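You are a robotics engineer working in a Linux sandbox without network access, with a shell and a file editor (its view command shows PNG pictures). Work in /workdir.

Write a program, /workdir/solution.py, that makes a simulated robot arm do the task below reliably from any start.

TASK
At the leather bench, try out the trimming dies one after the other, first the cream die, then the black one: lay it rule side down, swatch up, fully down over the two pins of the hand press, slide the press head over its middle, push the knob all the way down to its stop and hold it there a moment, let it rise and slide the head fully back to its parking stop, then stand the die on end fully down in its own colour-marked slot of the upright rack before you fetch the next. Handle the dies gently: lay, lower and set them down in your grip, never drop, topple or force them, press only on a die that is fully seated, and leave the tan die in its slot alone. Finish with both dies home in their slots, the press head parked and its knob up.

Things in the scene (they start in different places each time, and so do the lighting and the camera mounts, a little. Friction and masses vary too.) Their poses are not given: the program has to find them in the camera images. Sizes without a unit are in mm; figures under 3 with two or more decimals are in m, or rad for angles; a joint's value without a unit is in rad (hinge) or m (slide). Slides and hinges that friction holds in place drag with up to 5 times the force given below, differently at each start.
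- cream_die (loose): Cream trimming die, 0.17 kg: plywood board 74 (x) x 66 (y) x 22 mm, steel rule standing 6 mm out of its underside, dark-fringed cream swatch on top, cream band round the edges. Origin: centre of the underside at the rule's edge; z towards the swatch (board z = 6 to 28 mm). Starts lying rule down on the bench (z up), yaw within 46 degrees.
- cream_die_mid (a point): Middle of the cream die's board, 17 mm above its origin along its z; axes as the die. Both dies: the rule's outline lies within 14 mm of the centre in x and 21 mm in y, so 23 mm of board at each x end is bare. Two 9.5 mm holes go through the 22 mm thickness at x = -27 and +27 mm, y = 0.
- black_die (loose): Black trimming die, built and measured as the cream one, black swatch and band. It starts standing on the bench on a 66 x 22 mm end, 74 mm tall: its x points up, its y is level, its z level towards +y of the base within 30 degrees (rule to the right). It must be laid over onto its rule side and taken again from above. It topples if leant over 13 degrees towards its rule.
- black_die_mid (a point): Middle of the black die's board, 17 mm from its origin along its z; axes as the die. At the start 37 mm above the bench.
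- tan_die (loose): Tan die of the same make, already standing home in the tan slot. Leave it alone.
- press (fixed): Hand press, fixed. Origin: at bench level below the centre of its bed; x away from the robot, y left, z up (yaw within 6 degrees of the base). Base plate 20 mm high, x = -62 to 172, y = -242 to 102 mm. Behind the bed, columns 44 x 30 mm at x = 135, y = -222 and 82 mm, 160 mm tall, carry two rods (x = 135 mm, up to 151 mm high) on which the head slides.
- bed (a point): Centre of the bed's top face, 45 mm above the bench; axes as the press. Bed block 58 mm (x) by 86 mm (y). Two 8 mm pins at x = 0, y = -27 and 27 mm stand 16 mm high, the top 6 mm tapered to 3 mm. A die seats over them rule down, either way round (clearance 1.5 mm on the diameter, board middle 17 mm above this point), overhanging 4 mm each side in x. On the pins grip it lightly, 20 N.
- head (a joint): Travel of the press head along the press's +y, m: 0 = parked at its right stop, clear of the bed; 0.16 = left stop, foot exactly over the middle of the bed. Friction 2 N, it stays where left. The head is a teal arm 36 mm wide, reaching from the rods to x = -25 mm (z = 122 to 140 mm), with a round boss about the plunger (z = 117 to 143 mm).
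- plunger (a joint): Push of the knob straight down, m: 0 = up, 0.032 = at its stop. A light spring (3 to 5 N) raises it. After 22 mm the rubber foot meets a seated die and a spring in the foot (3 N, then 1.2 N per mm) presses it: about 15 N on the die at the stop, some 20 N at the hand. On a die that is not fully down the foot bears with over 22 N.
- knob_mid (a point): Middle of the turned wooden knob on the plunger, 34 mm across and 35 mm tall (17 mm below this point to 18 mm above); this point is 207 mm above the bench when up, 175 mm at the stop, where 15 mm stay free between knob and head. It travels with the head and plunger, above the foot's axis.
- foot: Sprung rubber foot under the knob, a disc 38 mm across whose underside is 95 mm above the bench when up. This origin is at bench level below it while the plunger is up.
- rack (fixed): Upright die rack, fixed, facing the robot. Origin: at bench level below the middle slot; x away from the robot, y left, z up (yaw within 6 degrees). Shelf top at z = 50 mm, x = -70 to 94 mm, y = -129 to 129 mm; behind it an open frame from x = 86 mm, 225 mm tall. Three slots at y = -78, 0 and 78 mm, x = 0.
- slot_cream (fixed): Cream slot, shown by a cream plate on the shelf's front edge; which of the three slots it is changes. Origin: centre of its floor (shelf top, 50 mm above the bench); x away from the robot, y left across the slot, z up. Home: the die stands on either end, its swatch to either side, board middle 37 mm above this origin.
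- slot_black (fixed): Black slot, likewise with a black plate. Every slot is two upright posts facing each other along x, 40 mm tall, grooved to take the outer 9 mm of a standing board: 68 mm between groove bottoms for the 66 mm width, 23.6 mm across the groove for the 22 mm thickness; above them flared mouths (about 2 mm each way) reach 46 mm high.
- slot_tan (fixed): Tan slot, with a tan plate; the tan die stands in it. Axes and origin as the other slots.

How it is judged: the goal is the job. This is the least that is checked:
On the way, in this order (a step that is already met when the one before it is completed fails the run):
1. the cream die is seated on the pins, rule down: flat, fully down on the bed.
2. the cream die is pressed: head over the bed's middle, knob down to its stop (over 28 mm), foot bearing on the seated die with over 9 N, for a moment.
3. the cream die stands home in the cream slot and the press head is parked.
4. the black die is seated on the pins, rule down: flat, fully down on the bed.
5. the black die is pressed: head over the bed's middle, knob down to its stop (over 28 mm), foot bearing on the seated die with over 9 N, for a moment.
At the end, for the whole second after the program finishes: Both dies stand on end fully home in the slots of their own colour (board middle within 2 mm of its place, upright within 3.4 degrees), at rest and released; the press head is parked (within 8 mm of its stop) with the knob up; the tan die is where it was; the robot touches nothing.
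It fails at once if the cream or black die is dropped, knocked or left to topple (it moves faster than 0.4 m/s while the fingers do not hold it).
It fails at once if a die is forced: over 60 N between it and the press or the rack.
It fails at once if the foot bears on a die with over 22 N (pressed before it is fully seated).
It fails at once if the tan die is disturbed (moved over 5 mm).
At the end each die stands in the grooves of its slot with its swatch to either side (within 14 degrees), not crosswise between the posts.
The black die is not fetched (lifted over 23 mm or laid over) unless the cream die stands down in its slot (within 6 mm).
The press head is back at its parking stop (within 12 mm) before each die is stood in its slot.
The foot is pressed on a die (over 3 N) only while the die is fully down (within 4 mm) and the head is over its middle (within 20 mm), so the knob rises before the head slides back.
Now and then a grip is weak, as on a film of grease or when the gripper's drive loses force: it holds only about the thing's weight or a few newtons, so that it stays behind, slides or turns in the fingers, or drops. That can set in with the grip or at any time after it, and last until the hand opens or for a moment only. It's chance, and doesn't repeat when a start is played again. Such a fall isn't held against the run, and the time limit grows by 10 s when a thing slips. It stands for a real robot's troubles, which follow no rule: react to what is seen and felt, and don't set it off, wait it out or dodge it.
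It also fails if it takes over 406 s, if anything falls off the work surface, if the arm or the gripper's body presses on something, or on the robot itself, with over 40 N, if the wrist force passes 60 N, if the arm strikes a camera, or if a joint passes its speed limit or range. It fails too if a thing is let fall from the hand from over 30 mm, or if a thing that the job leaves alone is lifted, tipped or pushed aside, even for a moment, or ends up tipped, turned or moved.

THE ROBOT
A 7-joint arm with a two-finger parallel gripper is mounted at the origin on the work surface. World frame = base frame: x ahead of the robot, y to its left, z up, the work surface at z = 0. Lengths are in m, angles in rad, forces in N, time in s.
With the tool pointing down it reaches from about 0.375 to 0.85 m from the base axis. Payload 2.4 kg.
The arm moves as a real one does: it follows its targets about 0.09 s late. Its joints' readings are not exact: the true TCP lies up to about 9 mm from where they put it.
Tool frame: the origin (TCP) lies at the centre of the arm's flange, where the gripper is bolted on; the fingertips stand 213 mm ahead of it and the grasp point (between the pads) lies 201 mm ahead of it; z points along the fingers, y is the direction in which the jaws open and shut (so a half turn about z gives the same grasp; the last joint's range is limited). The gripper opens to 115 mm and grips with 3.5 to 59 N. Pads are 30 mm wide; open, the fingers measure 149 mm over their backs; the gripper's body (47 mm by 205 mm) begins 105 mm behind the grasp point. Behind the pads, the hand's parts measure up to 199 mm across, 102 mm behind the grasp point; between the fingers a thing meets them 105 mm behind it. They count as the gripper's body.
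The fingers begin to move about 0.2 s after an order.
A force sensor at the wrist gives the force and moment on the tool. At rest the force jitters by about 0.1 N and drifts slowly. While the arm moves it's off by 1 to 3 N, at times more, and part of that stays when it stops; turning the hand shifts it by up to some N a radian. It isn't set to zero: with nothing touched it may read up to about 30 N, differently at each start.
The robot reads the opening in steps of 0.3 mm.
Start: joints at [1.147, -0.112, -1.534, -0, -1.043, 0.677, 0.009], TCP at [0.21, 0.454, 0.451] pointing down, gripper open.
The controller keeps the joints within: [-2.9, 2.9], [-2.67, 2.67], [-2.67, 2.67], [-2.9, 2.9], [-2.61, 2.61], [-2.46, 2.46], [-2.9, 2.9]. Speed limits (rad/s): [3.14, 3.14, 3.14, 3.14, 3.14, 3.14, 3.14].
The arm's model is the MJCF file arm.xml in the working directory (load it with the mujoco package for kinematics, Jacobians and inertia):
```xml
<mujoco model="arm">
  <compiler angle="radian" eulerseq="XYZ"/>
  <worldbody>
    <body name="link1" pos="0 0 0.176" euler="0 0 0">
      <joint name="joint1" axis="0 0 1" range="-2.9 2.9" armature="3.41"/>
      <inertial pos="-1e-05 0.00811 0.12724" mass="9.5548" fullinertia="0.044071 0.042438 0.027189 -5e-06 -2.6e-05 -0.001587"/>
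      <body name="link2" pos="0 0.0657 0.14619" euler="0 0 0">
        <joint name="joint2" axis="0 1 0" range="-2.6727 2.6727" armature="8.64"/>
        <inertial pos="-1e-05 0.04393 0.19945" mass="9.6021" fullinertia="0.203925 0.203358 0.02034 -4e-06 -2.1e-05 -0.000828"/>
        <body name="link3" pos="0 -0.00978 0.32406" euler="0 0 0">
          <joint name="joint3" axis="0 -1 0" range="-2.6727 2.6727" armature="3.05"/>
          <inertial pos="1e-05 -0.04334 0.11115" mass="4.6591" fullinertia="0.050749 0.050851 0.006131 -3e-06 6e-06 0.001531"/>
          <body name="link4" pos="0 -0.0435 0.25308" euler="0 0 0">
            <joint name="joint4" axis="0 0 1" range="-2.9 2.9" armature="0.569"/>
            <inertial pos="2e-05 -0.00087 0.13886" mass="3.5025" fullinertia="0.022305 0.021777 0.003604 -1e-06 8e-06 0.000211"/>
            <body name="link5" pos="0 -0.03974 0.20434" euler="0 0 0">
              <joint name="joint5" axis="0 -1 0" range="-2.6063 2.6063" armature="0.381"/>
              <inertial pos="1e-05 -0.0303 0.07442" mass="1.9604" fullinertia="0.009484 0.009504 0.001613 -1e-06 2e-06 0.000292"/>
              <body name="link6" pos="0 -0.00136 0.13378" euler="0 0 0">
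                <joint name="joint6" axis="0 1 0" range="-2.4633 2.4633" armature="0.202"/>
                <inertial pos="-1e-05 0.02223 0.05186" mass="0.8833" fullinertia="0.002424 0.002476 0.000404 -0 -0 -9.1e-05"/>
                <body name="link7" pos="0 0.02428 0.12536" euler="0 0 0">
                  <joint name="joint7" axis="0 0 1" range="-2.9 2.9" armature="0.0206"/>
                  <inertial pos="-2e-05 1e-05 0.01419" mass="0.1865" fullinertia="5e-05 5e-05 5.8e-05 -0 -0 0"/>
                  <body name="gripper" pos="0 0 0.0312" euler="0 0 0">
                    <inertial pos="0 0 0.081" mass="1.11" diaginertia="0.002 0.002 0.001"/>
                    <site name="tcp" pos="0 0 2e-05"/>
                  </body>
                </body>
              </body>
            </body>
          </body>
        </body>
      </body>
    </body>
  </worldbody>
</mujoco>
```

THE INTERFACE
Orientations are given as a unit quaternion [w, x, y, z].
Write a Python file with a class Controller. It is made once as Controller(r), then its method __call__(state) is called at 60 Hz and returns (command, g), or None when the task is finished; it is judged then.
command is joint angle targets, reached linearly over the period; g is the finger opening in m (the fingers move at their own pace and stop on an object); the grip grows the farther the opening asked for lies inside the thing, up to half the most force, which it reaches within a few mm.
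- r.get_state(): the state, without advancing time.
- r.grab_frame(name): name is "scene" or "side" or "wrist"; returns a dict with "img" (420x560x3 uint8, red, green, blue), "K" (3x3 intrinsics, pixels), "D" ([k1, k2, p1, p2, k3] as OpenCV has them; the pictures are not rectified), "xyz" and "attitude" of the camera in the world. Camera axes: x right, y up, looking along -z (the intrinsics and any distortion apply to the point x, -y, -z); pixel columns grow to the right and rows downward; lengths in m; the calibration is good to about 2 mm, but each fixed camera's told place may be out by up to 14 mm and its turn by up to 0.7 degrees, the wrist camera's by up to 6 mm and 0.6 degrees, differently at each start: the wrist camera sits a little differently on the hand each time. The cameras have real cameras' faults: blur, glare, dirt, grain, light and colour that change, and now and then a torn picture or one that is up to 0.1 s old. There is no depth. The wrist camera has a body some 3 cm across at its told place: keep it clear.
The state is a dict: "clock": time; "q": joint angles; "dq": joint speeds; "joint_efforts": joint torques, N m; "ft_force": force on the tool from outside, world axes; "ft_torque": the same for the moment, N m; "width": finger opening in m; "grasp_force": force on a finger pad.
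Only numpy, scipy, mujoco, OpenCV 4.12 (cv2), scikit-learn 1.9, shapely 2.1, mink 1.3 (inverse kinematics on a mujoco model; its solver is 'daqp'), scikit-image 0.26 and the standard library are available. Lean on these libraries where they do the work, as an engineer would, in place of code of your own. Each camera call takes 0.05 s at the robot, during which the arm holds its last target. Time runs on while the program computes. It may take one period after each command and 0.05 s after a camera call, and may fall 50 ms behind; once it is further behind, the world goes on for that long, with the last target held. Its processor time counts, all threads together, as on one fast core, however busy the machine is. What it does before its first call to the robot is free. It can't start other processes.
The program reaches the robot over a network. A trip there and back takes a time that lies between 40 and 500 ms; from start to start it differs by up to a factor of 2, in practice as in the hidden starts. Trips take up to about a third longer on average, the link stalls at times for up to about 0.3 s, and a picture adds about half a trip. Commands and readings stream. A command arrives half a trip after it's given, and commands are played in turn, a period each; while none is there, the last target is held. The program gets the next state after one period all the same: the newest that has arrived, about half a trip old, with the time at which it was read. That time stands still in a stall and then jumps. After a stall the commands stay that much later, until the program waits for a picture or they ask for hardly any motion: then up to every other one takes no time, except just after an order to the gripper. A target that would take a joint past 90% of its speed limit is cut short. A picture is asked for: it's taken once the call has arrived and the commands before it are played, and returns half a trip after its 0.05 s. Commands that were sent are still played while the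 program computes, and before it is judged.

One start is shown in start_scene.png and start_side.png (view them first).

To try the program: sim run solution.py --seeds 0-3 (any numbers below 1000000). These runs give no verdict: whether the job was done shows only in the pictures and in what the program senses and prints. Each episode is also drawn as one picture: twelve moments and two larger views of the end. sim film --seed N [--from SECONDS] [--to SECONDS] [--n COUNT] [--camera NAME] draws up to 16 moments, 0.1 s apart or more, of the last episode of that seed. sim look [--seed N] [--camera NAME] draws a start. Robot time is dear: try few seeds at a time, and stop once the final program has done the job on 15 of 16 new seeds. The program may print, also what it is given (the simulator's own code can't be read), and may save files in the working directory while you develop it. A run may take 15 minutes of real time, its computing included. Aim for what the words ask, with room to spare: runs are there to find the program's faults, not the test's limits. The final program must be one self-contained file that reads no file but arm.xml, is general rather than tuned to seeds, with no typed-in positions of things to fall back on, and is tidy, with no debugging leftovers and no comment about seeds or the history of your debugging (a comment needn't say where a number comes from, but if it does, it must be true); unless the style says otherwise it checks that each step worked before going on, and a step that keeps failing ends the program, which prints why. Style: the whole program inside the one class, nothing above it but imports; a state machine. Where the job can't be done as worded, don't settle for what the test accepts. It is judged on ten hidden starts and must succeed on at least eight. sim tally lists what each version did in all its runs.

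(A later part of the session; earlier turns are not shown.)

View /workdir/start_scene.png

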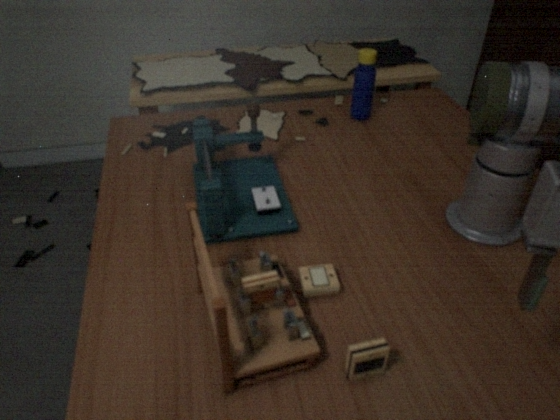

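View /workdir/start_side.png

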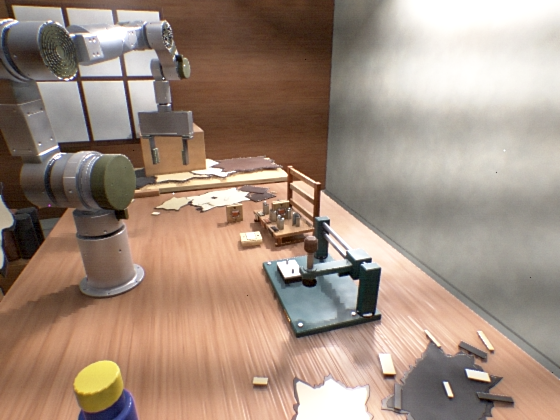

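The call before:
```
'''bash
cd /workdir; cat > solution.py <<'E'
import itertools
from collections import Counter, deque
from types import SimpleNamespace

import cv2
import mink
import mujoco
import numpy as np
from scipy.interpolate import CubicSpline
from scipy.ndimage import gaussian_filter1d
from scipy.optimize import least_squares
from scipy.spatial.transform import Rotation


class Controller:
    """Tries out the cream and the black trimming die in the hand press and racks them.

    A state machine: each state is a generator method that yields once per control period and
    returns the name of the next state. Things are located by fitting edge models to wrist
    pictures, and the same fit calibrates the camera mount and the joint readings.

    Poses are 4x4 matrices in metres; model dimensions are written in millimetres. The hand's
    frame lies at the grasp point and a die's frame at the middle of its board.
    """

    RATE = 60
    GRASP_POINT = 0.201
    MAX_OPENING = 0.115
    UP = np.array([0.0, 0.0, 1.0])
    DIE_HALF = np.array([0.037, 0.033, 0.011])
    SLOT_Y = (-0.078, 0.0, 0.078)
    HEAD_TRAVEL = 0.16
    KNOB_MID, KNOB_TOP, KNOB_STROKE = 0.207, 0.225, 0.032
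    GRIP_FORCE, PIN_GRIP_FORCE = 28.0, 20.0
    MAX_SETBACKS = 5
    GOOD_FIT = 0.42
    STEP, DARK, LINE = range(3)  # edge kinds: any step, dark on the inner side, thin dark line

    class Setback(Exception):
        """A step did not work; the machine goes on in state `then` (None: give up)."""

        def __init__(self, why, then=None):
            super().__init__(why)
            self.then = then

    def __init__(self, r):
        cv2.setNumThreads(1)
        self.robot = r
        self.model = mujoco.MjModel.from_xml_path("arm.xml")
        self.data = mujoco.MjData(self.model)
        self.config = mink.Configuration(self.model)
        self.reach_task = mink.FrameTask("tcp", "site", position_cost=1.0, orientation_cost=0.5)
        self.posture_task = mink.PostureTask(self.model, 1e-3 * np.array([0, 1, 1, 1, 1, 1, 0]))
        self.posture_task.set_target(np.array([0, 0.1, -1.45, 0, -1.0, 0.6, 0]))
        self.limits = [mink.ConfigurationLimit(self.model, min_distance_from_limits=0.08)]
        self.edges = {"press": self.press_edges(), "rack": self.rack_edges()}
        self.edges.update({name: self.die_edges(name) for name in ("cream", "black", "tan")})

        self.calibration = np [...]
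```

        """Close gently on a die of this width until the pads bear with the given force."""
        yield from self.ramp_opening(width + 0.004, 0.06)
        yield from self.ramp_opening(width - 0.001, 0.015)
        for _ in range(5):
            yield from self.wait(0.6)
            missing = force - self.state["grasp_force"]
            if abs(missing) < 2.5:
                break
            self.opening = max(width - 0.008, self.opening - missing / 8000)
        self.grip_width, self.empty = self.state["width"], 0
        if abs(self.grip_width - width) > 0.003 or self.state["grasp_force"] < force / 2:
            yield from self.release()
            raise self.Setback("no firm grip on the die", "decide")

    def ramp_opening(self, opening, speed):
        steps = int(abs(opening - self.opening) / speed * self.RATE) + 2
        for self.opening in np.linspace(self.opening, opening, steps):
            yield

    def release(self):
        """Open the fingers and draw them back along their length."""
        self.grip = None
        yield from self.ramp_opening(self.grip_width + 0.003, 0.02)
        yield from self.ramp_opening(self.grip_width + 0.016, 0.05)
        yield from self.wait(0.4)
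        yield from self.move(self.backed_off(self.target), speed=0.07)

    def lift(self, height):
        zero = yield from self.tare()
        if (yield from self.feel(self.UP, height - 0.012, 0.015, 25, zero, give=True)):
            yield from self.hold_force(self.UP, 0, 1.0, zero)
            yield from self.release()
            raise self.Setback("the die is stuck", "decide")
        yield from self.move(self.raised(self.target, 0.012))

    def put_on_bench(self, ups):
        """Set the held die down with one of these axes of its own upwards."""
        for _ in range(3):
            place = self.plan_place(ups)
            yield from self.travel(self.raised(place, 0.02) @ np.linalg.inv(self.grip))
            shift, turn = yield from self.check_grip()
            if shift < 0.002 and turn < 0.04:
                break
        goal = place @ np.linalg.inv(self.grip)
        yield from self.move(self.raised(goal, 0.006), speed=0.03, limit=10)
        zero = yield from self.tare()
        if (yield from self.feel(-self.UP, 0.0095, 0.004, 5, zero)):
            yield from self.hold_force(-self.UP, 2.5, 0.5, zero)
        self.say(f"Set down {(self.hand()[2, 3] - goal[2, 3]) * 1e3:+.1f} mm from the expected height.")
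        self.things[self.die] = place
        yield from self.release()
        yield from self.confirm_die((3, 3, 1, 0.7, 0.7, 3))

    def insert(self, destination, entry):
        """Lower the held die into a fixture that it first meets `entry` above its destination."""
        carried = self.hand_pose((0, 0, 0), self.yaw_for(destination)) @ self.grip
        place = destination(carried)
        yield from self.travel(self.raised(place, entry + 0.015) @ np.linalg.inv(self.grip))
        for offset in ((0, 0), (0, 0), (2.5, 0), (-2.5, 0), (0, 2.5), (0, -2.5)):
            shift, turn = yield from self.check_grip()
            goal = self.pose((*np.multiply(offset, 1e-3), 0)) @ place @ np.linalg.inv(self.grip)
            if shift > 0.006 or turn > 0.12 or self.clearance(goal, self.grip_width, False) < 0.002:
                raise self.Setback("the die slipped in the fingers", "set_down")
            yield from self.move(self.raised(goal, entry + 0.004), speed=0.03, limit=10)
            zero = yield from self.tare()
            touched = False
            for height, speed in ((entry - 0.008, 0.004), (min(0.004, entry - 0.008), 0.012), (-0.0035, 0.004)):
                distance = self.target[2, 3] - goal[2, 3] - height
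                touched = touched or (yield from self.feel(-self.UP, distance, speed, 9, zero, give=True))
            if touched:
                yield from self.hold_force(-self.UP, 7, 0.8, zero, give=True)
            short = self.hand()[2, 3] - goal[2, 3]
            self.say(f"The die stopped {short * 1e3:+.1f} mm from fully down.")
            if short < 0.0025:
                if touched:
                    yield from self.hold_force(-self.UP, 2.5, 0.4, zero, give=True)
                self.things[self.die] = place
                yield from self.release()
                yield from self.confirm_die((2, 2, 2, 1, 1, 2))
                if not self.is_at(self.things[self.die], place):
                    raise self.Setback("the die is not fully down", "search")
                return
            yield from self.lift(max(0.015, entry + 0.012 - short))
        raise self.Setback("the die does not go in", "set_down")

    def slide_head(self, travel, retry):
        """Take the knob loosely between the fingers and push the head along to a stop."""
        self.opening = 0.06
        yield from self.travel(self.knob_pose(self.KNOB_TOP + 0.025))
        yield from self.wait(0.5)
        yield from self.move(self.knob_pose(self.KNOB_MID + 0.003), speed=0.05, limit=12)
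        yield from self.ramp_opening(0.026, 0.04)
        yield from self.wait(0.6)
        width, felt = self.state["width"], self.state["grasp_force"]
        self.opening = width + 0.003
        yield from self.wait(0.5)
        stopped = False
        if felt > 2:
            along = self.things["press"][:3, 1] * (1 if travel else -1)
            zero = yield from self.tare()
            distance = abs(travel - self.head) - 0.006
            if distance > 0:
                goal = self.pose(along * distance) @ self.target
                yield from self.move(goal, speed=0.05, limit=25)
            stopped = yield from self.feel(along, 0.018, 0.005, 17, zero, give=True)
            yield from self.hold_force(along, 14 if stopped else 0, 0.3, zero)
            in_press = np.linalg.inv(self.things["press"]) @ self.hand()
            self.head = float(np.clip(in_press[1, 3] + self.HEAD_TRAVEL, 0, self.HEAD_TRAVEL))
            stopped = stopped and abs(self.head - travel) < 0.003
            self.say(f"Head slid to {self.head * 1e3:.1f} mm.")
        self.opening = 0.06
        yield from self.wait(0.6)
        yield from self.move(self.knob_pose(self.KNOB_TOP + 0.025), speed=0.08)
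        if not stopped:
            why = "the head did not reach its stop" if felt > 2 else "the knob is not up between the fingers"
            raise self.Setback(why, retry)
        self.head = travel

    # ------------------------------------------------------------------ planning

    def seat_pose(self, die):
        """The pose of a die on the pins, the way round that is nearer to `die`."""
        return self.nearest(die, [self.things["press"] @ self.pose((0, 0, 0.062), (0, 0, a))
                                  for a in (np.pi / 2, -np.pi / 2)])

    def home_pose(self, die, colour=None):
        """The pose of a die in its slot, the way round that is nearest to `die`."""
        slot = self.things["rack"] @ self.pose((0, self.slots[colour or self.die], 0.087))
        return self.nearest(die, [slot @ self.pose(turn=(0, 0, a)) @ self.pose(turn=(0, b, 0))
                                  for a, b in itertools.product((np.pi / 2, -np.pi / 2), repeat=2)])

    def knob_pose(self, height):
        return self.things["press"] @ self.hand_pose((0, self.head - self.HEAD_TRAVEL, height))

    def yaw_for(self, destination):
        """The hand's yaw over a fixture: jaws along the bed's x, or across the slot."""
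        return -np.pi / 2 if destination == self.seat_pose and abs(self.grip[1, 1]) > 0.7 else 0.0

    def is_at(self, die, place):
        shift, turn = self.difference(die, place)
        return shift < 0.003 and turn < 0.06

    def is_between_posts(self, die):
        x, y, z = (np.linalg.inv(self.things["rack"]) @ die)[:3, 3]
        return abs(x) < 0.02 and abs(y) < 0.1 and z < 0.125

    def on_open_bench(self, die):
        x, y, _ = (np.linalg.inv(self.things["rack"]) @ die)[:3, 3]
        u, v, _ = (np.linalg.inv(self.things["press"]) @ die)[:3, 3]
        return not (-0.08 < x < 0.11 and abs(y) < 0.14) and not (-0.07 < u < 0.18 and -0.25 < v < 0.11)

    def upward_axis(self, die):
        axis = int(abs(die[2, :3]).argmax())
        return axis, int(np.sign(die[2, axis]))

    def turned_up(self, grasp):
        """The axis of the die that is to point up after a quarter turn about the jaw axis."""
        towards_hand = -grasp[:3, 2].copy()
        towards_hand[self.upward_axis(self.things[self.die])[0]] = 0
        axis = abs(towards_hand).argmax()
        return np.eye(3)[axis] * np.sign(towards_hand[axis])

    def grasps(self, task):
        """Hand poses in the die's frame that suit a task, the most desirable first."""
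        die, eye = self.things[self.die], np.eye(3)
        axis, sign = self.upward_axis(die)
        up = eye[axis] * sign
        options = []  # grasp point, jaw axis, direction towards the hand
        if task == "turn":
            for lean in np.radians((40, 45, 35, 52, 30, 60)):
                pairs = [(up, eye[0]), (up, -eye[0])] if axis == 2 else [(eye[2], up)]
                for face, end in pairs:
                    corner = 0.015 * np.sin(lean) + 0.012 * np.cos(lean)
                    rise = corner + 0.004 - (0.017 if face[2] > 0 else 0.011)
                    options.append((face * rise - end * 0.003, np.cross(face, end),
                                    face * np.cos(lean) + end * np.sin(lean)))
        elif axis == 2:
            options = [(up * (0.001 if sign > 0 else 0.006), eye[k], up) for k in (1, 0)]
        else:
            options = [(up * (0.0295 if axis == 0 else 0.035), eye[2], up)]
            if task == "set_down":
                options.insert(0, (up * (self.DIE_HALF[axis] - 0.008), eye[1 - axis], up))
        for point, jaw, back in options:
            both = []
            for y in (jaw, -jaw):
                grasp = self.pose(point)
                grasp[:3, :3] = np.column_stack([np.cross(back, y), y, -back])
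                both.append(grasp)
            if task == "turn":  # the camera, on the hand's -x side, is to face the board
                both.sort(key=lambda g: g[2, 0] * -g[2, 2])
            else:
                both.sort(key=lambda g: self.difference(die @ g, self.hand_pose((0, 0, 0), -0.4))[1])
            yield from both

    def plan_grasp(self):
        """A free and reachable grasp for the task, or else one to move the die into the open."""
        die = self.things[self.die]
        for task, margin in ((self.task, 0.008), (self.task, 0.004), ("set_down", 0.003), ("set_down", 0.0)):
            for grasp, spare in itertools.product(self.grasps(task), (0.018, 0.010)):
                hand = die @ grasp
                opening = 2 * self.DIE_HALF @ abs(grasp[:3, 1]) + spare
                way_in = [self.backed_off(hand, d) for d in (0, 0.03, 0.06)] + [self.raised(hand, 0.025)]
                room = min(self.clearance(p, opening, False, floors=False) for p in way_in)
                if room > margin and self.clearance(hand, opening, False) > 0 and self.reachable(hand):
                    return grasp, opening, task
        raise self.Setback("no room to grip the die", "search")

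    def plan_place(self, ups):
        """A pose on the open bench, between press and rack, for the held die with an axis up."""
        bearings = [np.arctan2(*self.things[name][1::-1, 3]) for name in ("press", "rack")]
        here = self.hand() @ self.grip
        others = self.scene_boxes(skip=self.die, floors=False)
        footprints = np.concatenate([others, self.floor_boxes()[1:]])
        options = []
        for rank, up in enumerate(ups):
            level = self.pose(turn=Rotation.align_vectors([self.UP], [up])[0].as_rotvec())
            height = self.DIE_HALF @ abs(up) + (0.006 if up[2] > 0 else 0)
            jaw = level[:3, :3] @ self.grip[1, :3]
            for bearing, radius in itertools.product(np.linspace(bearings[0], bearings[1] + 0.3, 11), (0.39, 0.42, 0.45)):
                spot = self.pose((radius * np.cos(bearing), radius * np.sin(bearing), height))
                room = self.gap(spot @ self.box((-45, 45), (-45, 45), (-10, 30))[None], footprints)
                for skew in (0, 0.4, -0.4, np.pi, np.pi + 0.4, np.pi - 0.4, np.pi / 2, -np.pi / 2):
                    place = spot @ self.pose(turn=(0, 0, bearing + skew - np.arctan2(jaw[1], jaw[0]))) @ level
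                    swing = abs(self.angles(place @ np.linalg.inv(self.grip))[0] - self.angles(self.target)[0])
                    cost = np.linalg.norm(place[:2, 3] - here[:2, 3]) + 0.05 * swing - 6 * min(room, 0.04)
                    if room > 0.01:
                        options.append((rank + cost, place))
        options.sort(key=lambda option: option[0])
        for margin in (0.02, 0.006):
            for _, place in options:
                hand = place @ np.linalg.inv(self.grip)
                if (self.clearance(hand, self.grip_width, False) > 0.001
                        and all(self.clearance(p, self.grip_width + 0.016, False, floors=False) > margin
                                for p in (hand, self.backed_off(hand))) and self.reachable(hand)):
                    return place
        raise self.Setback("no way to set the die down like this", "set_down")

    def reachable(self, hand):
        yaw, roll, tilt = self.angles(hand)
        if hand[2, 2] > -0.4 or abs(yaw - np.arctan2(hand[1, 3], hand[0, 3])) > 2.6:
            return False
        path = self.between(self.hand_pose(hand[:3, 3]), hand, 8)
        start = self.posture_task.target_q + np.arctan2(hand[1, 3], hand[0, 3]) * np.array([1, 0, 0, 0, 0, 0, 1])
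        joints = self.follow(path, start)
        return joints is not None and abs(joints[-1][6]) < 2.7

    # ------------------------------------------------------------------ solids

    @staticmethod
    def box(*spans):
        """The matrix that maps the cube [-1, 1]^3 onto a box given by three spans in mm."""
        spans = np.array(spans) / 1e3
        matrix = np.diag([*(spans[:, 1] - spans[:, 0]) / 2, 1])
        matrix[:3, 3] = spans.mean(1)
        return matrix

    def hand_boxes(self, opening):
        """Two fingers, the gripper's body, the camera and the wrist."""
        half = opening * 500
        return np.array([self.box((-15, 15), (half, half + 17), (-105, 12)),
                         self.box((-15, 15), (-half - 17, -half), (-105, 12)),
                         self.box((-24, 24), (-103, 103), (-201, -102)),
                         self.box((-105, -24), (-36, 12), (-205, -158)),
                         self.box((-55, 55), (-55, 55), (-380, -201))])

    def die_boxes(self):
        return np.array([self.box((-37, 37), (-33, 33), (-11, 11)), self.box((-14, 14), (-21, 21), (-17, -11))])

    def floor_boxes(self):
        """What a die can rest on: the bench, the press's plate and bed, and the rack's shelf."""
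        boxes = [self.box((-2000, 2000), (-2000, 2000), (-100, 0))]
        if "rack" in self.things:
            boxes += [self.things["press"] @ self.box((-62, 172), (-242, 102), (0, 18)),
                      self.things["press"] @ self.box((-29, 29), (-43, 43), (20, 45)),
                      self.things["rack"] @ self.box((-70, 94), (-129, 129), (0, 50))]
        return np.array(boxes)

    def scene_boxes(self, skip=None, floors=True):
        boxes = list(self.floor_boxes()) if floors else []
        if "rack" in self.things:
            y = (self.head - self.HEAD_TRAVEL) * 1e3
            press = [((113, 157), (c - 15, c + 15), (20, 160)) for c in (-222, 82)]
            press += [((125, 145), (-222, 82), (100, 151)), ((-25, 135), (y - 22, y + 22), (117, 143)),
                      ((105, 165), (y - 35, y + 35), (95, 165)), ((-19, 19), (y - 19, y + 19), (95, 225))]
            rack = [((86, 106), (-140, 140), (0, 225)), ((-76, -60), (-138, 138), (0, 44))]
            rack += [(x, (s * 1e3 - 17, s * 1e3 + 17), (50, 96)) for s in self.SLOT_Y for x in ((-39, -25), (25, 39))]
            boxes += [self.things["press"] @ self.box(*b) for b in press]
            boxes += [self.things["rack"] @ self.box(*b) for b in rack]
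            if "tan" not in self.things:
                boxes.append(self.things["rack"] @ self.box((-33, 33), (-95, 95), (96, 124)))
        for name in ("cream", "black", "tan"):
            if name in self.things and name != skip:
                boxes += list(self.things[name] @ self.die_boxes())
        return np.array(boxes).reshape(-1, 4, 4)

    @staticmethod
    def gap(first, second):
        """A lower bound on the distance between two sets of boxes, by separating axes."""
        a, b = np.broadcast_arrays(first[:, None, :3].swapaxes(2, 3), second[None, :, :3].swapaxes(2, 3))
        sides = np.concatenate([a[:, :, :3], b[:, :, :3]], 2)
        crossed = np.cross(a[:, :, :3, None], b[:, :, None, :3]).reshape(*a.shape[:2], 9, 3)
        axes = np.concatenate([sides, crossed], 2)
        length = np.linalg.norm(axes, axis=3)
        apart = abs(axes @ (a[:, :, 3] - b[:, :, 3])[..., None])[..., 0] - abs(axes @ sides.swapaxes(2, 3)).sum(3)
        return np.where(length > 1e-9, apart / np.maximum(length, 1e-9), -1).max(2).min()

    def clearance(self, hand, opening, in_transit, floors=True):
        """Room round the hand. In transit the current die counts too, as load or as obstacle."""
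        moving, skip = self.hand_boxes(opening), self.die
        if in_transit and self.grip is not None:
            moving = np.concatenate([moving, self.grip @ self.die_boxes()])
        elif in_transit:
            skip = None
        return self.gap(hand @ moving, self.scene_boxes(skip, floors))

    @staticmethod
    def hidden(eye, points, boxes):
        """Which points cannot be seen from `eye` because a box is in the way."""
        inverse = np.linalg.inv(boxes)
        start = (inverse @ np.append(eye, 1))[:, None, :3]
        ray = (points - eye) @ inverse[:, :3, :3].swapaxes(1, 2) + 1e-12
        enter = ((-np.sign(ray) - start) / ray).max(2)
        leave = ((np.sign(ray) - start) / ray).min(2)
        return ((enter < leave) & (enter < 0.985) & (leave > 0)).any(0)

    # ------------------------------------------------------------------ motion

    @staticmethod
    def pose(shift=(0, 0, 0), turn=(0, 0, 0)):
        matrix = np.eye(4)
        matrix[:3, :3] = cv2.Rodrigues(np.array(turn, float))[0]
        matrix[:3, 3] = shift
        return matrix

    def hand_pose(self, place, yaw=0.0, tilt=0.0, roll=0.0):
        """At zero angles the fingers point down, the jaws open along y and the camera is on +x."""
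        matrix = self.pose(place)
        matrix[:3, :3] = Rotation.from_euler("ZXY", [yaw, roll, tilt]).as_matrix() * [-1, 1, -1]
        return matrix

    @staticmethod
    def angles(hand):
        """Yaw, roll and tilt of a hand pose; the yaw is on the branch that the last joint reaches."""
        yaw, roll, tilt = Rotation.from_matrix(hand[:3, :3] * [-1, 1, -1]).as_euler("ZXY")
        bearing = np.arctan2(hand[1, 3], hand[0, 3])
        return np.array([bearing + (yaw - bearing + np.pi) % (2 * np.pi) - np.pi, roll, tilt])

    def between(self, start, end, count):
        ends = [np.r_[p[:3, 3], self.angles(p)] for p in (start, end)]
        return [self.hand_pose(x[:3], x[3], x[5], x[4]) for x in np.linspace(*ends, count)]

    def raised(self, pose, height):
        return self.pose((0, 0, height)) @ pose

    def backed_off(self, hand, distance=0.06):
        return hand @ self.pose((0, 0, -distance))

    @staticmethod
    def difference(a, b):
        cosine = (np.sum(a[:3, :3] * b[:3, :3]) - 1) / 2
        return np.linalg.norm(a[:3, 3] - b[:3, 3]), np.arccos(np.clip(cosine, -1, 1))

    def nearest(self, pose, options):
        return min(options, key=lambda option: self.difference(pose, option)[1])

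    def forward(self, q):
        self.data.qpos[:] = q
        mujoco.mj_kinematics(self.model, self.data)
        matrix = np.eye(4)
        matrix[:3, :3] = self.data.site_xmat[0].reshape(3, 3)
        matrix[:3, 3] = self.data.site_xpos[0] + self.GRASP_POINT * matrix[:3, 2]
        return matrix

    def hand(self):
        return self.forward(self.state["q"] + self.calibration[6:])

    def solve(self, hand, q, rounds):
        """Joint targets, near q, that bring the hand to a pose."""
        self.reach_task.set_target(mink.SE3.from_matrix(self.backed_off(hand, self.GRASP_POINT)))
        self.config.update(q + self.calibration[6:])
        for _ in range(rounds):
            step = mink.solve_ik(self.config, [self.reach_task, self.posture_task], 1.0, "daqp",
                                 damping=1e-7, limits=self.limits)
            self.config.integrate_inplace(step, 1.0)
        return self.config.q - self.calibration[6:]

    def follow(self, path, q):
        """Joint targets along a path of hand poses, or None if the arm cannot follow it."""
        joints = []
        for index, hand in enumerate(path):
            q = self.solve(hand, q, 3 if 0 < index < len(path) - 1 else 6)
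            shift, turn = self.difference(self.forward(q + self.calibration[6:]), hand)
            if shift > 0.002 or turn > 0.01:
                return None
            joints.append(q)
        return np.array(joints)

    def move(self, goal, speed=0.2, limit=25):
        """A smooth straight move that stops short if the hand meets something."""
        start = self.target
        distance = np.linalg.norm(goal[:3, 3] - start[:3, 3])
        swing = np.linalg.norm(self.angles(goal) - self.angles(start))
        count = 3 + int(distance / 0.03 + swing / 0.15)
        joints = self.follow(self.between(start, goal, count), self.q)
        if joints is None:
            raise self.Setback("the pose is out of reach", self.recovery())
        joints += np.linspace(self.q - joints[0], np.zeros(7), count)
        spline = CubicSpline(np.linspace(0, 1, count), joints)
        pace = 0.7 if self.grip is not None else 1.0
        duration = max(0.45, distance / speed / pace, 1.6 * np.sqrt(distance),
                       abs(np.diff(joints, axis=0)).max() * (count - 1) / pace)
        before = self.force()
        for u in np.linspace(0, 1, int(duration * self.RATE) + 1)[1:]:
            self.q = spline(u ** 3 * (10 - 15 * u + 6 * u * u))
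            self.target = self.forward(self.q + self.calibration[6:])
            yield from self.tick()
            if np.linalg.norm(self.force() - before) > limit:
                yield from self.recoil(start)
                raise self.Setback("the hand met something on its way", self.recovery())
        self.target = goal

    def recoil(self, start):
        """Go back to a little before where the arm was when it felt a contact."""
        here = self.hand()
        away = start[:3, 3] - here[:3, 3]
        back = self.pose(away * min(1, 0.008 / (np.linalg.norm(away) + 1e-9))) @ here
        for self.q in np.linspace(self.q, self.solve(back, self.q, 4), 15):
            yield
        self.target = back
        yield from self.wait(0.5)

    def recovery(self):
        if self.grip is not None:
            return "set_down"
        return "park_head" if self.head > 0 else "search" if self.slots else "survey"

    def travel(self, goal):
        """Go to a pose by the lowest way that is clear: straight, or else up, across and down."""
        start, opening = self.target, max(self.opening, self.state["width"])
        margin = min(0.015, *(self.clearance(p, opening, True) - 0.002 for p in (start, goal)))
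        heights = start[2, 3], goal[2, 3]
        for level in (0, *np.arange(max(heights), 0.4, 0.02)):
            stops = [start] + [self.raised(p, level - z) for p, z in zip((start, goal), heights) if level > z] + [goal]
            if level == heights[0] or level == heights[1]:
                stops = [start, self.raised(start if level > heights[0] else goal, level - min(heights)), goal]
            legs = list(itertools.pairwise(stops))
            if all(self.clearance(p, opening, True) >= margin for a, b in legs
                   for p in self.between(a, b, 3 + int(np.dot(self.difference(a, b), (50, 6))))):
                for a, b in legs:
                    if np.dot(self.difference(a, b), (1, 0.1)) > 1e-4:
                        yield from self.move(b)
                return
        raise self.Setback("no clear way for the hand", self.recovery())

    def feel(self, direction, distance, speed, limit, zero, give=False):
        """Creep along a direction; True if a force of `limit` against it ends the move."""
        while distance > 0:
            force = self.force() - zero
            against = -force @ direction
            if against > limit:
                return True
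            step = speed * np.clip((limit - against) / 6, 0.4, 1) / self.RATE if self.stale < 3 else 0
            distance -= step
            yield from self.nudge(direction * step + give * self.sidestep(force, direction))
        return False

    def hold_force(self, direction, wanted, seconds, zero, give=False):
        for _ in range(int(seconds * self.RATE)):
            force = self.force() - zero
            speed = np.clip((wanted + force @ direction) * 1.5e-4, -0.004, 0.002) * (self.stale < 3)
            yield from self.nudge(direction * speed / self.RATE + give * self.sidestep(force, direction))

    def sidestep(self, force, direction):
        """One period's step that gives way to a force across the direction of travel."""
        across = force - direction * (force @ direction)
        size = np.linalg.norm(across) + 1e-9
        return across / size * np.clip((size - 2.5) * 2e-4, 0, 0.003) * (self.stale < 3) / self.RATE

    def nudge(self, shift):
        self.target = self.pose(shift) @ self.target
        self.q = self.solve(self.target, self.q, 1)
        yield from self.tick()

    def tick(self):
        """Let one period pass, watching that a held die is still between the fingers."""
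        yield
        if self.grip is not None:
            closed_in = self.grip_width - self.state["width"] > 0.0008
            self.empty = self.empty + 1 if closed_in and self.state["grasp_force"] < 1.5 else 0
            if self.empty > 6:
                yield from self.brake()
                raise self.Setback("the die slipped out of the fingers", "search")

    def brake(self):
        velocity = np.array(self.state["dq"]) * (np.linalg.norm(self.state["dq"]) > 0.1)
        for share in np.linspace(1, 0, 10):
            self.q = self.q + velocity * share / self.RATE
            yield
        self.target = self.forward(self.q + self.calibration[6:])

    def wait(self, seconds):
        for _ in range(int(seconds * self.RATE)):
            yield

    def force(self):
        return np.mean(self.forces, 0)

    def settle(self):
        yield from self.wait(0.3)
        for _ in range(self.RATE):
            if self.stale < 2 and abs(self.state["q"] - self.q).max() < 0.003 and abs(self.state["dq"]).max() < 0.02:
                break
            yield

    def tare(self):
        yield from self.settle()
        yield from self.wait(0.15)
        return self.force()

    # ------------------------------------------------------------------ edge models

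    @staticmethod
    def outline(corners, normal, kind, piece):
        """Pieces of a flat polygon's edges: rows of start, end, face normal, inward direction, kind."""
        corners, rows = np.array(corners, float), []
        for a, b in zip(corners, np.roll(corners, -1, 0)):
            length = np.linalg.norm(b - a)
            inward = np.cross(normal, (b - a) / length)
            inward *= np.sign(inward @ (corners.mean(0) - a))
            cuts = np.linspace(a, b, max(1, round(length / piece)) + 1) / 1e3
            rows += [np.r_[p, q, normal, inward, kind] for p, q in itertools.pairwise(cuts)]
        return np.array(rows)

    def rectangle(self, centre, half, normal, kind, piece=14):
        u, v = [np.eye(3)[k] * half[k] for k in range(3) if not normal[k]]
        return self.outline(np.add(centre, [-u - v, u - v, u + v, v - u]), normal, kind, piece)

    def die_edges(self, colour):
        half, parts = self.DIE_HALF * 1e3, []
        for normal in np.vstack([np.eye(3), -np.eye(3)]):
            parts.append(self.rectangle(normal * half, half, normal, self.STEP))
            if not normal[2] and colour != "cream":
                band = self.rectangle(normal * (half + 0.3) + (0, 0, 2.9), (37, 33, 3.9), normal, self.DARK)
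                parts.append(band[abs(band[:, 11]) > 0.5])
        if colour == "cream":
            parts.append(self.rectangle((0, 0, 11.7), (16.9, 26.4, 0), self.UP, self.LINE))
        else:
            parts.append(self.rectangle((0, 0, 11.5), (17.8, 27.3, 0), self.UP, self.DARK))
        angles = np.arange(6) * np.pi / 3
        ring = 5.0 * np.column_stack([np.cos(angles), np.sin(angles), np.zeros(6)])
        parts += [self.outline(ring + (x, 0, 11), self.UP, self.DARK, 14) for x in (-27, 27)]
        return np.vstack(parts)

    def press_edges(self):
        bed = self.rectangle((0, 0, 45), (29.4, 43.4, 0), self.UP, self.DARK, 10)
        bed[:, 9:12] *= -1  # the bed is brighter than what surrounds it
        return np.vstack([bed, self.rectangle((55, -70, 18.3), (117, 172, 0), self.UP, self.STEP, 40)])

    def rack_edges(self):
        shelf = self.rectangle((12, 0, 50), (82, 129, 0), self.UP, self.STEP, 22)
        plates = [self.rectangle((-55.9, y * 1e3, 51.3), (9.4, 22.3, 0), self.UP, self.DARK, 11) for y in self.SLOT_Y]
        return np.vstack(plates + [shelf[shelf[:, 0] + shelf[:, 3] < 0.14]])

    # ------------------------------------------------------------------ vision

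    def picture(self):
        yield from self.settle()
        frame = self.robot.grab_frame("wrist")
        yield
        told = self.pose(frame["xyz"])
        told[:3, :3] = Rotation.from_quat(frame["attitude"], scalar_first=True).as_matrix() * [1, -1, -1]
        q = np.array(self.state["q"])
        return SimpleNamespace(image=frame["img"].astype(np.float32), K=np.array(frame["K"]), q=q,
                               mount=np.linalg.inv(self.forward(q)) @ told, width=self.state["width"])

    def camera(self, view, calibration=None):
        c = self.calibration if calibration is None else calibration
        return self.forward(view.q + c[6:]) @ view.mount @ self.pose(c[:3], c[3:6])

    @staticmethod
    def apply(pose, points):
        return points @ pose[:3, :3].T + pose[:3, 3]

    def project(self, view, pose, points):
        """Pixels of points whose frame has this pose in the camera's frame."""
        p = self.apply(pose, points)
        return p[..., :2] / np.maximum(p[..., 2:], 1e-3) * view.K.diagonal()[:2] + view.K[:2, 2]

    def hand_in(self, view):
        """The boxes of the hand that block a view, a little enlarged."""
        boxes = self.hand_boxes(view.width)[:3]
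        boxes[:, range(3), range(3)] += 0.0015
        return self.forward(view.q + self.calibration[6:]) @ boxes

    def measure(self, view, edges, pose, blockers, reach):
        """Search `reach` pixels across each visible piece of a model for the edge it stands for."""
        camera = self.camera(view)
        seen = np.linalg.inv(camera) @ pose
        middle = (edges[:, :3] + edges[:, 3:6]) / 2
        world = self.apply(pose, middle)
        ray = camera[:3, 3] - world
        facing = (edges[:, 6:9] @ pose[:3, :3].T * ray).sum(1) / np.linalg.norm(ray, axis=1)
        a, b, pixel = (self.project(view, seen, p) for p in (edges[:, :3], edges[:, 3:6], middle))
        length = np.linalg.norm(b - a, axis=1)
        size = np.array(view.image.shape[1::-1])
        keep = (facing > 0.17) & (length > 1.5) & (abs(pixel - size / 2) < size / 2 - 10).all(1)
        keep[keep] = ~self.hidden(camera[:3, 3], world[keep], blockers)
        if keep.sum() < 4:
            return None
        edges, middle, a, b, pixel, length = (x[keep] for x in (edges, middle, a, b, pixel, length))
        normal = (b - a)[:, ::-1] * (-1, 1) / length[:, None]
        inward = self.project(view, seen, middle + 1e-3 * edges[:, 9:12]) - pixel
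        normal *= np.sign((inward * normal).sum(1))[:, None]

        across = np.arange(-reach - 3, reach + 3.1, 0.5)
        along = a[:, None] + (b - a)[:, None] * np.linspace(0.12, 0.88, 7)[:, None]
        grid = (along[:, :, None] + normal[:, None, None] * across[:, None]).astype(np.float32)
        strips = cv2.remap(view.image, grid.reshape(-1, len(across), 2), None, cv2.INTER_LINEAR,
                           borderMode=cv2.BORDER_REPLICATE)
        profile = strips.reshape(len(edges), 7, len(across), 3).mean(1)
        profile /= profile.mean((1, 2), keepdims=True) + 15
        slope = 2 * gaussian_filter1d(profile, 1.3, axis=1, order=1)
        valley = 6 * gaussian_filter1d(profile.mean(2), 1.8, axis=1, order=2)
        response = np.choose(edges[:, 12:].astype(int), [np.sqrt((slope ** 2).mean(2)), -slope.mean(2), valley])

        peak = (response >= np.roll(response, 1, 1)) & (response > np.roll(response, -1, 1)) & (abs(across) <= reach)
        merit = peak * np.sqrt(np.maximum(response, 0)) * np.exp(-0.75 * (across / reach) ** 2)
        best = np.clip(merit.argmax(1), 1, len(across) - 2)
        left, top, right = (response[np.arange(len(edges)), best + k] for k in (-1, 0, 1))
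        hit = merit.max(1) > 0
        offset = hit * (across[best] + 0.25 * (left - right) / np.minimum(left - 2 * top + right, -1e-9))
        return SimpleNamespace(view=view, points=middle, normal=normal, pixel=pixel + normal * offset[:, None],
                               strength=hit * top ** 2 / (top ** 2 + 0.035 ** 2), size=np.minimum(length, 10) / 10)

    def misfit(self, match, seen):
        return ((self.project(match.view, seen, match.points) - match.pixel) * match.normal).sum(1)

    def residuals(self, match, seen, reach):
        """Misfits in units of their noise, with those of wrong matches damped (Cauchy)."""
        scaled = self.misfit(match, seen) / (reach / 4)
        return np.sign(scaled) * np.sqrt(np.log1p(scaled ** 2) * match.size) * match.strength * reach / 2

    def support(self, pairs, tolerance=0.6):
        """The share of a model's visible edges that the pictures show where the model has them."""
        shown = sum((m.size * m.strength * np.exp(-0.5 * (self.misfit(m, seen) / tolerance) ** 2)).sum()
                    for m, seen in pairs)
        return shown / (sum(m.size.sum() for m, _ in pairs) + 3)

    def fit(self, name, views, guess, spread, axes=np.eye(3), reaches=(6, 4, 2, 2)):
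        """Refine a thing's pose and return it with its support.

        `spread` is how far the guess may be out along (mm) and about (degrees) `axes`.
        """
        sigma = np.r_[np.multiply(spread[:3], 1e-3), np.radians(spread[3:])]
        cameras = [np.linalg.inv(self.camera(view)) for view in views]
        scene = self.scene_boxes(skip=name)
        blockers = [np.concatenate([self.hand_in(view), scene]) for view in views]

        def moved(x):
            pose = self.pose(turn=axes @ (x * sigma)[3:]) @ guess
            pose[:3, 3] = guess[:3, 3] + axes @ (x * sigma)[:3]
            return pose

        def errors(x):
            pose = moved(x)
            return np.concatenate([x] + [self.residuals(m, camera @ pose, reach) for m, camera in matches])

        x = np.zeros(6)
        for reach in reaches:
            matches = [(self.measure(view, self.edges[name], moved(x), boxes, reach), camera)
                       for view, boxes, camera in zip(views, blockers, cameras)]
            matches = [(m, camera) for m, camera in matches if m]
            if not matches:
                return guess, 0.0
            x = least_squares(errors, x, max_nfev=4, diff_step=None).x
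        return moved(x), self.support([(m, camera @ moved(x)) for m, camera in matches])

    def adjust(self, views, reaches):
        """Fit the calibration and the places of all things to all views; returns each thing's support."""
        names = ["press", "rack", "cream", "black"]
        sigma = np.r_[[0.003] * 3, [0.006] * 3, [0.005] * 7, [0.02, 0.02, 0.1] * len(names)]
        start = [self.things[name] for name in names]

        def unpack(x):
            values = x * sigma
            poses = [self.pose((*(pose[:2, 3] + v[:2]), 0), (0, 0, v[2])) @ self.pose((*-pose[:2, 3], 0)) @ pose
                     for pose, v in zip(start, values[13:].reshape(-1, 3))]
            return values[:13], poses, [np.linalg.inv(self.camera(view, values[:13])) for view in views]

        def errors(x):
            _, poses, cameras = unpack(x)
            return np.concatenate([x] + [self.residuals(m, cameras[i] @ poses[j], reach) for i, j, m in matches])

        x = np.r_[self.calibration, np.zeros(3 * len(names))] / sigma
        for reach in reaches:
            matches = []
            for j, name in enumerate(names):
                scene = self.scene_boxes(skip=name)
                for i, view in enumerate(views):
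                    blockers = np.concatenate([self.hand_in(view), scene])
                    if match := self.measure(view, self.edges[name], self.things[name], blockers, reach):
                        matches.append((i, j, match))
            x = least_squares(errors, x, max_nfev=4).x
            self.calibration, poses, cameras = unpack(x)
            self.things.update(zip(names, poses))
        return {name: self.support([(m, cameras[i] @ poses[j]) for i, j, m in matches if j == k])
                for k, name in enumerate(names)}

    def detect(self, name, view, rest, height, yaws, count=3):
        """Likely poses of a thing resting as `rest`, from the edges of its faces at a height.

        The picture is rectified onto that plane and its edge directions are matched to the model's.
        """
        cell, camera = 0.0015, self.camera(view)
        centre = camera[:3, 3] + camera[:3, 2] * (height - camera[2, 3]) / camera[2, 2]
        xs, ys = (c + np.arange(-144, 144) * cell for c in centre[:2])
        plane = np.dstack([*np.meshgrid(xs, ys), np.full((len(ys), len(xs)), height)])
        grid = self.project(view, np.linalg.inv(camera), plane).astype(np.float32)
        blocked = self.hidden(camera[:3, 3], plane[2::4, 2::4].reshape(-1, 3), self.hand_in(view))
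        valid = cv2.remap(np.ones(view.image.shape[:2], np.uint8), grid, None, cv2.INTER_NEAREST)
        valid *= ~blocked.reshape(len(ys) // 4, -1).repeat(4, 0).repeat(4, 1)
        image = np.log(cv2.GaussianBlur(cv2.remap(view.image, grid, None, cv2.INTER_LINEAR), (0, 0), 0.7) + 15)
        gx, gy = cv2.Scharr(image, -1, 1, 0) / 32, cv2.Scharr(image, -1, 0, 1) / 32
        gain = cv2.erode(valid, np.ones((7, 7), np.uint8)) / ((gx ** 2 + gy ** 2).mean(2) + 0.05 ** 2)
        field = [cv2.GaussianBlur(f.mean(2) * gain, (0, 0), 0.8) for f in (gx ** 2 - gy ** 2, 2 * gx * gy)]

        edges = self.edges[name]
        edges = edges[(edges[:, 6:9] @ rest[2, :3] > 0.9) & (abs(self.apply(rest, edges[:, :3])[:, 2] - height) < 0.002)]
        points = self.apply(rest, np.linspace(edges[:, :3], edges[:, 3:6], 6)[1:].reshape(-1, 3))
        inward = np.tile(edges[:, 9:12] @ rest[:3, :3].T, (5, 1))
        directions = np.arctan2(inward[:, 1], inward[:, 0])
        radius = int(np.linalg.norm(points[:, :2], axis=1).max() / cell) + 2
        yaws, scores = np.radians(yaws), []
        for yaw in yaws:
            columns, rows = np.rint(self.apply(self.pose(turn=(0, 0, yaw)), points)[:, :2] / cell).astype(int).T + radius
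            score = 0
            for channel, wave in zip(field, (np.cos, np.sin)):
                kernel = np.zeros((2 * radius + 1,) * 2, np.float32)
                np.add.at(kernel, (rows, columns), wave(2 * (directions + yaw)))
                score = score + cv2.filter2D(channel, -1, kernel, borderType=cv2.BORDER_CONSTANT)
            scores.append(score)
        best, poses = np.max(scores, 0), []
        for _ in range(count):
            row, column = np.unravel_index(best.argmax(), best.shape)
            yaw = yaws[np.argmax([score[row, column] for score in scores])]
            poses.append(self.pose((xs[column], ys[row], 0), (0, 0, yaw)) @ rest)
            cv2.circle(best, (int(column), int(row)), 10, -1, -1)
        return poses

    def read_slots(self, views):
        """Tell the slots apart by their plates' brightness, and check that the tan die agrees."""
        rack, samples = self.things["rack"], [[], [], []]
        for view, (k, y) in itertools.product(views, enumerate(self.SLOT_Y)):
            points = np.array([(-0.057, y + d, 0.0515) for d in (-0.01, 0, 0.01, -0.032, 0.032)])
            camera = self.camera(view)
            pixels = self.project(view, np.linalg.inv(camera) @ rack, points)
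            blockers = np.concatenate([self.hand_in(view), self.scene_boxes(floors=False)])
            inside = (pixels > 3).all() and (pixels < np.array(view.image.shape[1::-1]) - 4).all()
            if inside and not self.hidden(camera[:3, 3], self.apply(rack, points), blockers).any():
                shade = [cv2.getRectSubPix(view.image, (3, 3), tuple(p))[..., 1:].mean() for p in pixels]
                samples[k].append(np.mean(shade[:3]) / np.mean(shade[3:]))
        if not all(samples):
            raise self.Setback("cannot see the slots' plates", "survey")
        order = np.argsort([np.median(s) for s in samples])
        self.slots = {colour: self.SLOT_Y[k] for colour, k in zip(("black", "tan", "cream"), order)}
        self.things["tan"] = self.home_pose(np.eye(4), "tan")
        scores = {}
        for colour, side in itertools.product(self.slots, (1, -1)):
            guess = self.home_pose(self.pose(turn=(side * np.pi / 2, 0, 0)), colour)
            scores[colour, side] = self.fit("tan", views, guess, (1, 1, 1, 1, 1, 1), reaches=(3, 2))
        colour, side = max(scores, key=lambda key: scores[key][1])
        if colour != "tan":
            self.slots = {}
            raise self.Setback("the tan die and the slots' plates do not agree", "survey")
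        self.things["tan"] = scores[colour, side][0]

    def confirm_die(self, spread):
        """Measure the resting die where it is believed to be."""
        for _ in range(3):
            view = yield from self.picture()
            pose, score = self.fit(self.die, [view], self.things[self.die], spread)
            if score > self.GOOD_FIT:
                self.things[self.die] = self.rested(pose)
                return
        raise self.Setback(f"the {self.die} die is not where it should be", "search")

    def rested(self, die):
        """The pose made level, if the die evidently lies or stands flat on a known surface."""
        axis, sign = self.upward_axis(die)
        height = self.DIE_HALF[axis] + (0.006 if (axis, sign) == (2, 1) else 0)
        floor = min((0, 0.02, 0.045, 0.05), key=lambda z: abs(die[2, 3] - height - z))
        if abs(die[2, axis]) < np.cos(0.05) or abs(die[2, 3] - height - floor) > 0.0025:
            return die
        level = self.pose(turn=np.cross(die[:3, axis] * sign, self.UP)) @ die
        level[:3, 3] = *die[:2, 3], height + floor
        return level

    def check_grip(self):
        """Measure the die in the hand; returns how far it has shifted and turned since last time."""
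        for attempt in range(3):
            view = yield from self.picture()
            hand = self.forward(view.q + self.calibration[6:])
            pose, score = self.fit(self.die, [view], hand @ self.grip, (2, 1, 0.7, 0.5, 0.7, 1.5), hand[:3, :3])
            free, free_score = self.fit(self.die, [view], pose, (5, 1, 5, 0.5, 8, 1), hand[:3, :3])
            if max(score, free_score) < self.GOOD_FIT + 0.15:
                free, free_score = max((free, free_score), self.find_in_hand(view, hand), key=lambda f: f[1])
            if free_score > score + 0.06:
                pose, score = free, free_score
            if score > self.GOOD_FIT:
                grip = np.linalg.inv(hand) @ pose
                change, self.grip = self.difference(grip, self.grip), grip
                return change
            for _ in range(10):
                yield from self.tick()
        raise self.Setback("cannot see the die in the hand", "lower_blind")

    def find_in_hand(self, view, hand):
        """Search the ways a die can slide and turn between the pads."""
        seen, blockers, tried = np.linalg.inv(self.camera(view)), self.hand_in(view), []
        for x, z, turn in itertools.product(range(-24, 25, 8), range(-12, 37, 8), range(-90, 91, 15)):
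            grip = self.pose(turn=(0, np.radians(turn), 0)) @ self.grip
            grip[:3, 3] = self.grip[:3, 3] + (x / 1e3, 0, z / 1e3)
            if match := self.measure(view, self.edges[self.die], hand @ grip, blockers, 5):
                tried.append((self.support([(match, seen @ hand @ grip)], 3), hand @ grip))
        tried.sort(key=lambda t: -t[0])
        return max((self.fit(self.die, [view], guess, (6, 1, 6, 0.5, 10, 1), hand[:3, :3]) for _, guess in tried[:12]),
                   key=lambda f: f[1], default=(None, 0))

    def lower_blind(self):
        yield
        raise self.Setback("todo")

    def find_lost_die(self, last):
        yield
        raise self.Setback("todo")
E
cat > dev/mk.py <<'E'
# builds dev/run.py = solution + logging wrapper
import sys
src=open('/workdir/solution.py').read().replace('class Controller:','class Base:')
src+='''

import pickle, os, time, traceback
class Controller(Base):
    def __init__(s,r):
        super().__init__(r); s.L=[]; s.V=[]; s.F=[]; s.txt=[]; s.quiet=False; s.id=str(time.time_ns()//1000%10**7); print('id',s.id)
    def say(s,t): s.txt.append((s.state['clock'],t)); super().say(t)
    def note(s,t): s.txt.append((s.state['clock'],'    '+t))
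    def dump(s):
        d=dict(L=s.L,V=s.V,F=s.F,txt=s.txt,cal=s.calibration,things=s.things,slots=s.slots)
        os.makedirs('/workdir/dev/logs',exist_ok=True); pickle.dump(d,open('/workdir/dev/logs/%s.pkl'%s.id,'wb'))
    def __call__(s,st):
        try: o=super().__call__(st)
        except Exception: print(traceback.format_exc()); o=None
        s.L.append(np.r_[st['clock'],st['q'],s.q,st['ft_force'],st['width'],st['grasp_force'],s.opening,s.hand()[:3,3],s.target[:3,3]])
        if o is None or (len(s.L)%1200==0 and DUMP): s.dump()
        return o
    def picture(s):
        v=yield from super().picture(); v.i=len(s.V)
        s.V.append(dict(image=v.image.astype('u1'),K=v.K,q=v.q,mount=v.mount,width=v.width,t=s.state['clock'],grip=s.grip,things=dict(s.things),die=s.die,head=s.head)); return v
    def fit(s,name,views,guess,*a,**k):
        p,sc=super().fit(name,views,guess,*a,**k); s.F.append((name,[v.i for v in views],guess,p,sc,s.calibration)); return p,sc
    def adjust(s,*a):
        r=super().adjust(*a); s.note('adjust %s %s'%({k:round(float(v),2) for k,v in r.items()},np.round(s.calibration*1e3,1).tolist())); return r
    def confirm_die(s,*a):
        b=s.things[s.die]
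        try: yield from super().confirm_die(*a)
        finally: f=s.F[-1]; s.note('confirm v%d %.2f d=%s turn %.1f'%(f[1][0],f[4],np.round((f[3]-b)[:3,3]*1e3,1),np.degrees(s.difference(f[3],b)[1])))
    def check_grip(s):
        b=s.grip; n=len(s.F)
        try: r=yield from super().check_grip()
        finally: s.note('grip v%d %s d=%s rot %s F=%.1f w=%.1f g=%.1f'%(s.F[-1][1][0],[round(float(f[4]),2) for f in s.F[n:n+2]]+[len(s.F)-n],np.round((s.grip-b)[:3,3]*1e3,1),np.round(np.degrees(Rotation.from_matrix(s.grip[:3,:3]@b[:3,:3].T).as_rotvec()),1),s.state['grasp_force'],s.state['width']*1e3,s.opening*1e3))
        return r
    def decide(s):
        r=yield from super().decide(); s.note('decide %s %s %s'%(s.die,r,s.task)); return r
DUMP=True
'''
if len(sys.argv)>1: src+=open(sys.argv[1]).read()
open('/workdir/dev/run.py','w').write(src)
E
cat > dev/off.py <<'E'
# offline test of survey perception on recorded frames
import sys,pickle,glob,time,numpy as np;sys.path.insert(0,'.')
from solution import *
np.set_printoptions(precision=2,suppress=True,linewidth=170)
for fn in sorted(glob.glob('dev/d1/*.pkl')):
    fr=pickle.load(open(fn,'rb'))[0]
    class R:
        def grab_frame(s,n): return cur[0]
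    c=Controller(R());cur=[None];tags=[f['tag'] for f in fr]
    seq=[(.5,.3,.25,0,0),(.5,.15,.25,0,0),(.535,0,.27,0,0),(.5,-.1,.25,0,0),(.535,-.14,.12,-90,0),(.535,-.14,.15,-90,35),(.535,-.14,.12,90,0),(.46,.12,.13,0,0),(.6,.2,.17,0,0),(.46,.32,.13,0,0),(.46,.12,.13,-90,-40)]
    def mv(g):
        cur[0]=fr[tags.index(seq.pop(0))];c.state=cur[0]['st'];c.q=c.state['q'];yield
    c.move=c.travel=mv
    a=c.adjust;c.adjust=lambda *x:(r:=a(*x),print({k:round(float(v),2) for k,v in r.items()}))[0]
    t=time.process_time()
    for _ in c.survey():pass
    print(time.process_time()-t)
    for _ in c.calibrate():pass
    print(fn,time.process_time()-t,c.calibration*1e3,c.slots,{k:v[:2,3]*1e3 for k,v in c.things.items()})
E
export OMP_NUM_THREADS=1 OPENBLAS_NUM_THREADS=1; python dev/off.py
```

```text
{'press': 0.76, 'rack': 0.75, 'cream': 0.82, 'black': 0.59}
2.918740982
{'press': 0.78, 'rack': 0.72, 'cream': 0.78, 'black': 0.68}
dev/d1/0.pkl 3.884413318 [-2.9  -3.41  1.66  2.1   7.21  1.54 -0.26 -8.73  1.84 -3.14  3.21 -0.96 -0.95] {'black': 0.0, 'tan': -0.078, 'cream': 0.078} {'press': array([ 538.21, -171.84]), 'rack': array([625.64, 213.32]), 'cream': array([450.69, 327.42]), 'black': array([433.76, 134.63]), 'tan': array([628.46, 134.97])}
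{'press': 0.84, 'rack': 0.8, 'cream': 0.86, 'black': 0.68}
2.915873863
{'press': 0.88, 'rack': 0.79, 'cream': 0.85, 'black': 0.78}
dev/d1/1_849.pkl 3.849813343 [-1.74  4.45 -0.53 -0.14  0.03 -5.21 -0.36 -7.69  3.53 -3.3   2.28 -1.78 -3.84] {'black': 0.078, 'tan': 0.0, 'cream': -0.078} {'press': array([ 543.94, -150.64]), 'rack': array([603.56, 192.37]), 'cream': array([474.98,  81.47]), 'black': array([451.27, 335.89]), 'tan': array([603.15, 192.26])}
{'press': 0.85, 'rack': 0.7, 'cream': 0.77, 'black': 0.7}
2.8306629559999994
{'press': 0.85, 'rack': 0.63, 'cream': 0.82, 'black': 0.78}
dev/d1/2_34.pkl 3.668204093 [-2.33 -1.21  4.7   3.45  2.81  0.4  -0.25 -7.18  3.67 -3.19 -0.16 -4.1  -0.71] {'black': 0.078, 'tan': 0.0, 'cream': -0.078} {'press': array([ 535.33, -169.07]), 'rack': array([631.26, 201.85]), 'cream': array([436.63,  88.75]), 'black': array([464.57, 280.97]), 'tan': array([630.82, 201.66])}
{'press': 0.89, 'rack': 0.71, 'cream': 0.85, 'black': 0.59}
2.7365317880000006
{'press': 0.88, 'rack': 0.68, 'cream': 0.89, 'black': 0.74}
dev/d1/3_926.pkl 3.6074633820000006 [-0.22  2.54 -3.4   3.47  0.96  1.53 -0.03 -8.42  2.9  -3.19  1.69 -2.39  0.36] {'black': 0.078, 'tan': 0.0, 'cream': -0.078} {'press': array([ 547.75, -162.46]), 'rack': array([619.7 , 192.01]), 'cream': array([477.91, 117.48]), 'black': array([458.82, 309.72]), 'tan': array([619.52, 191.82])}
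```

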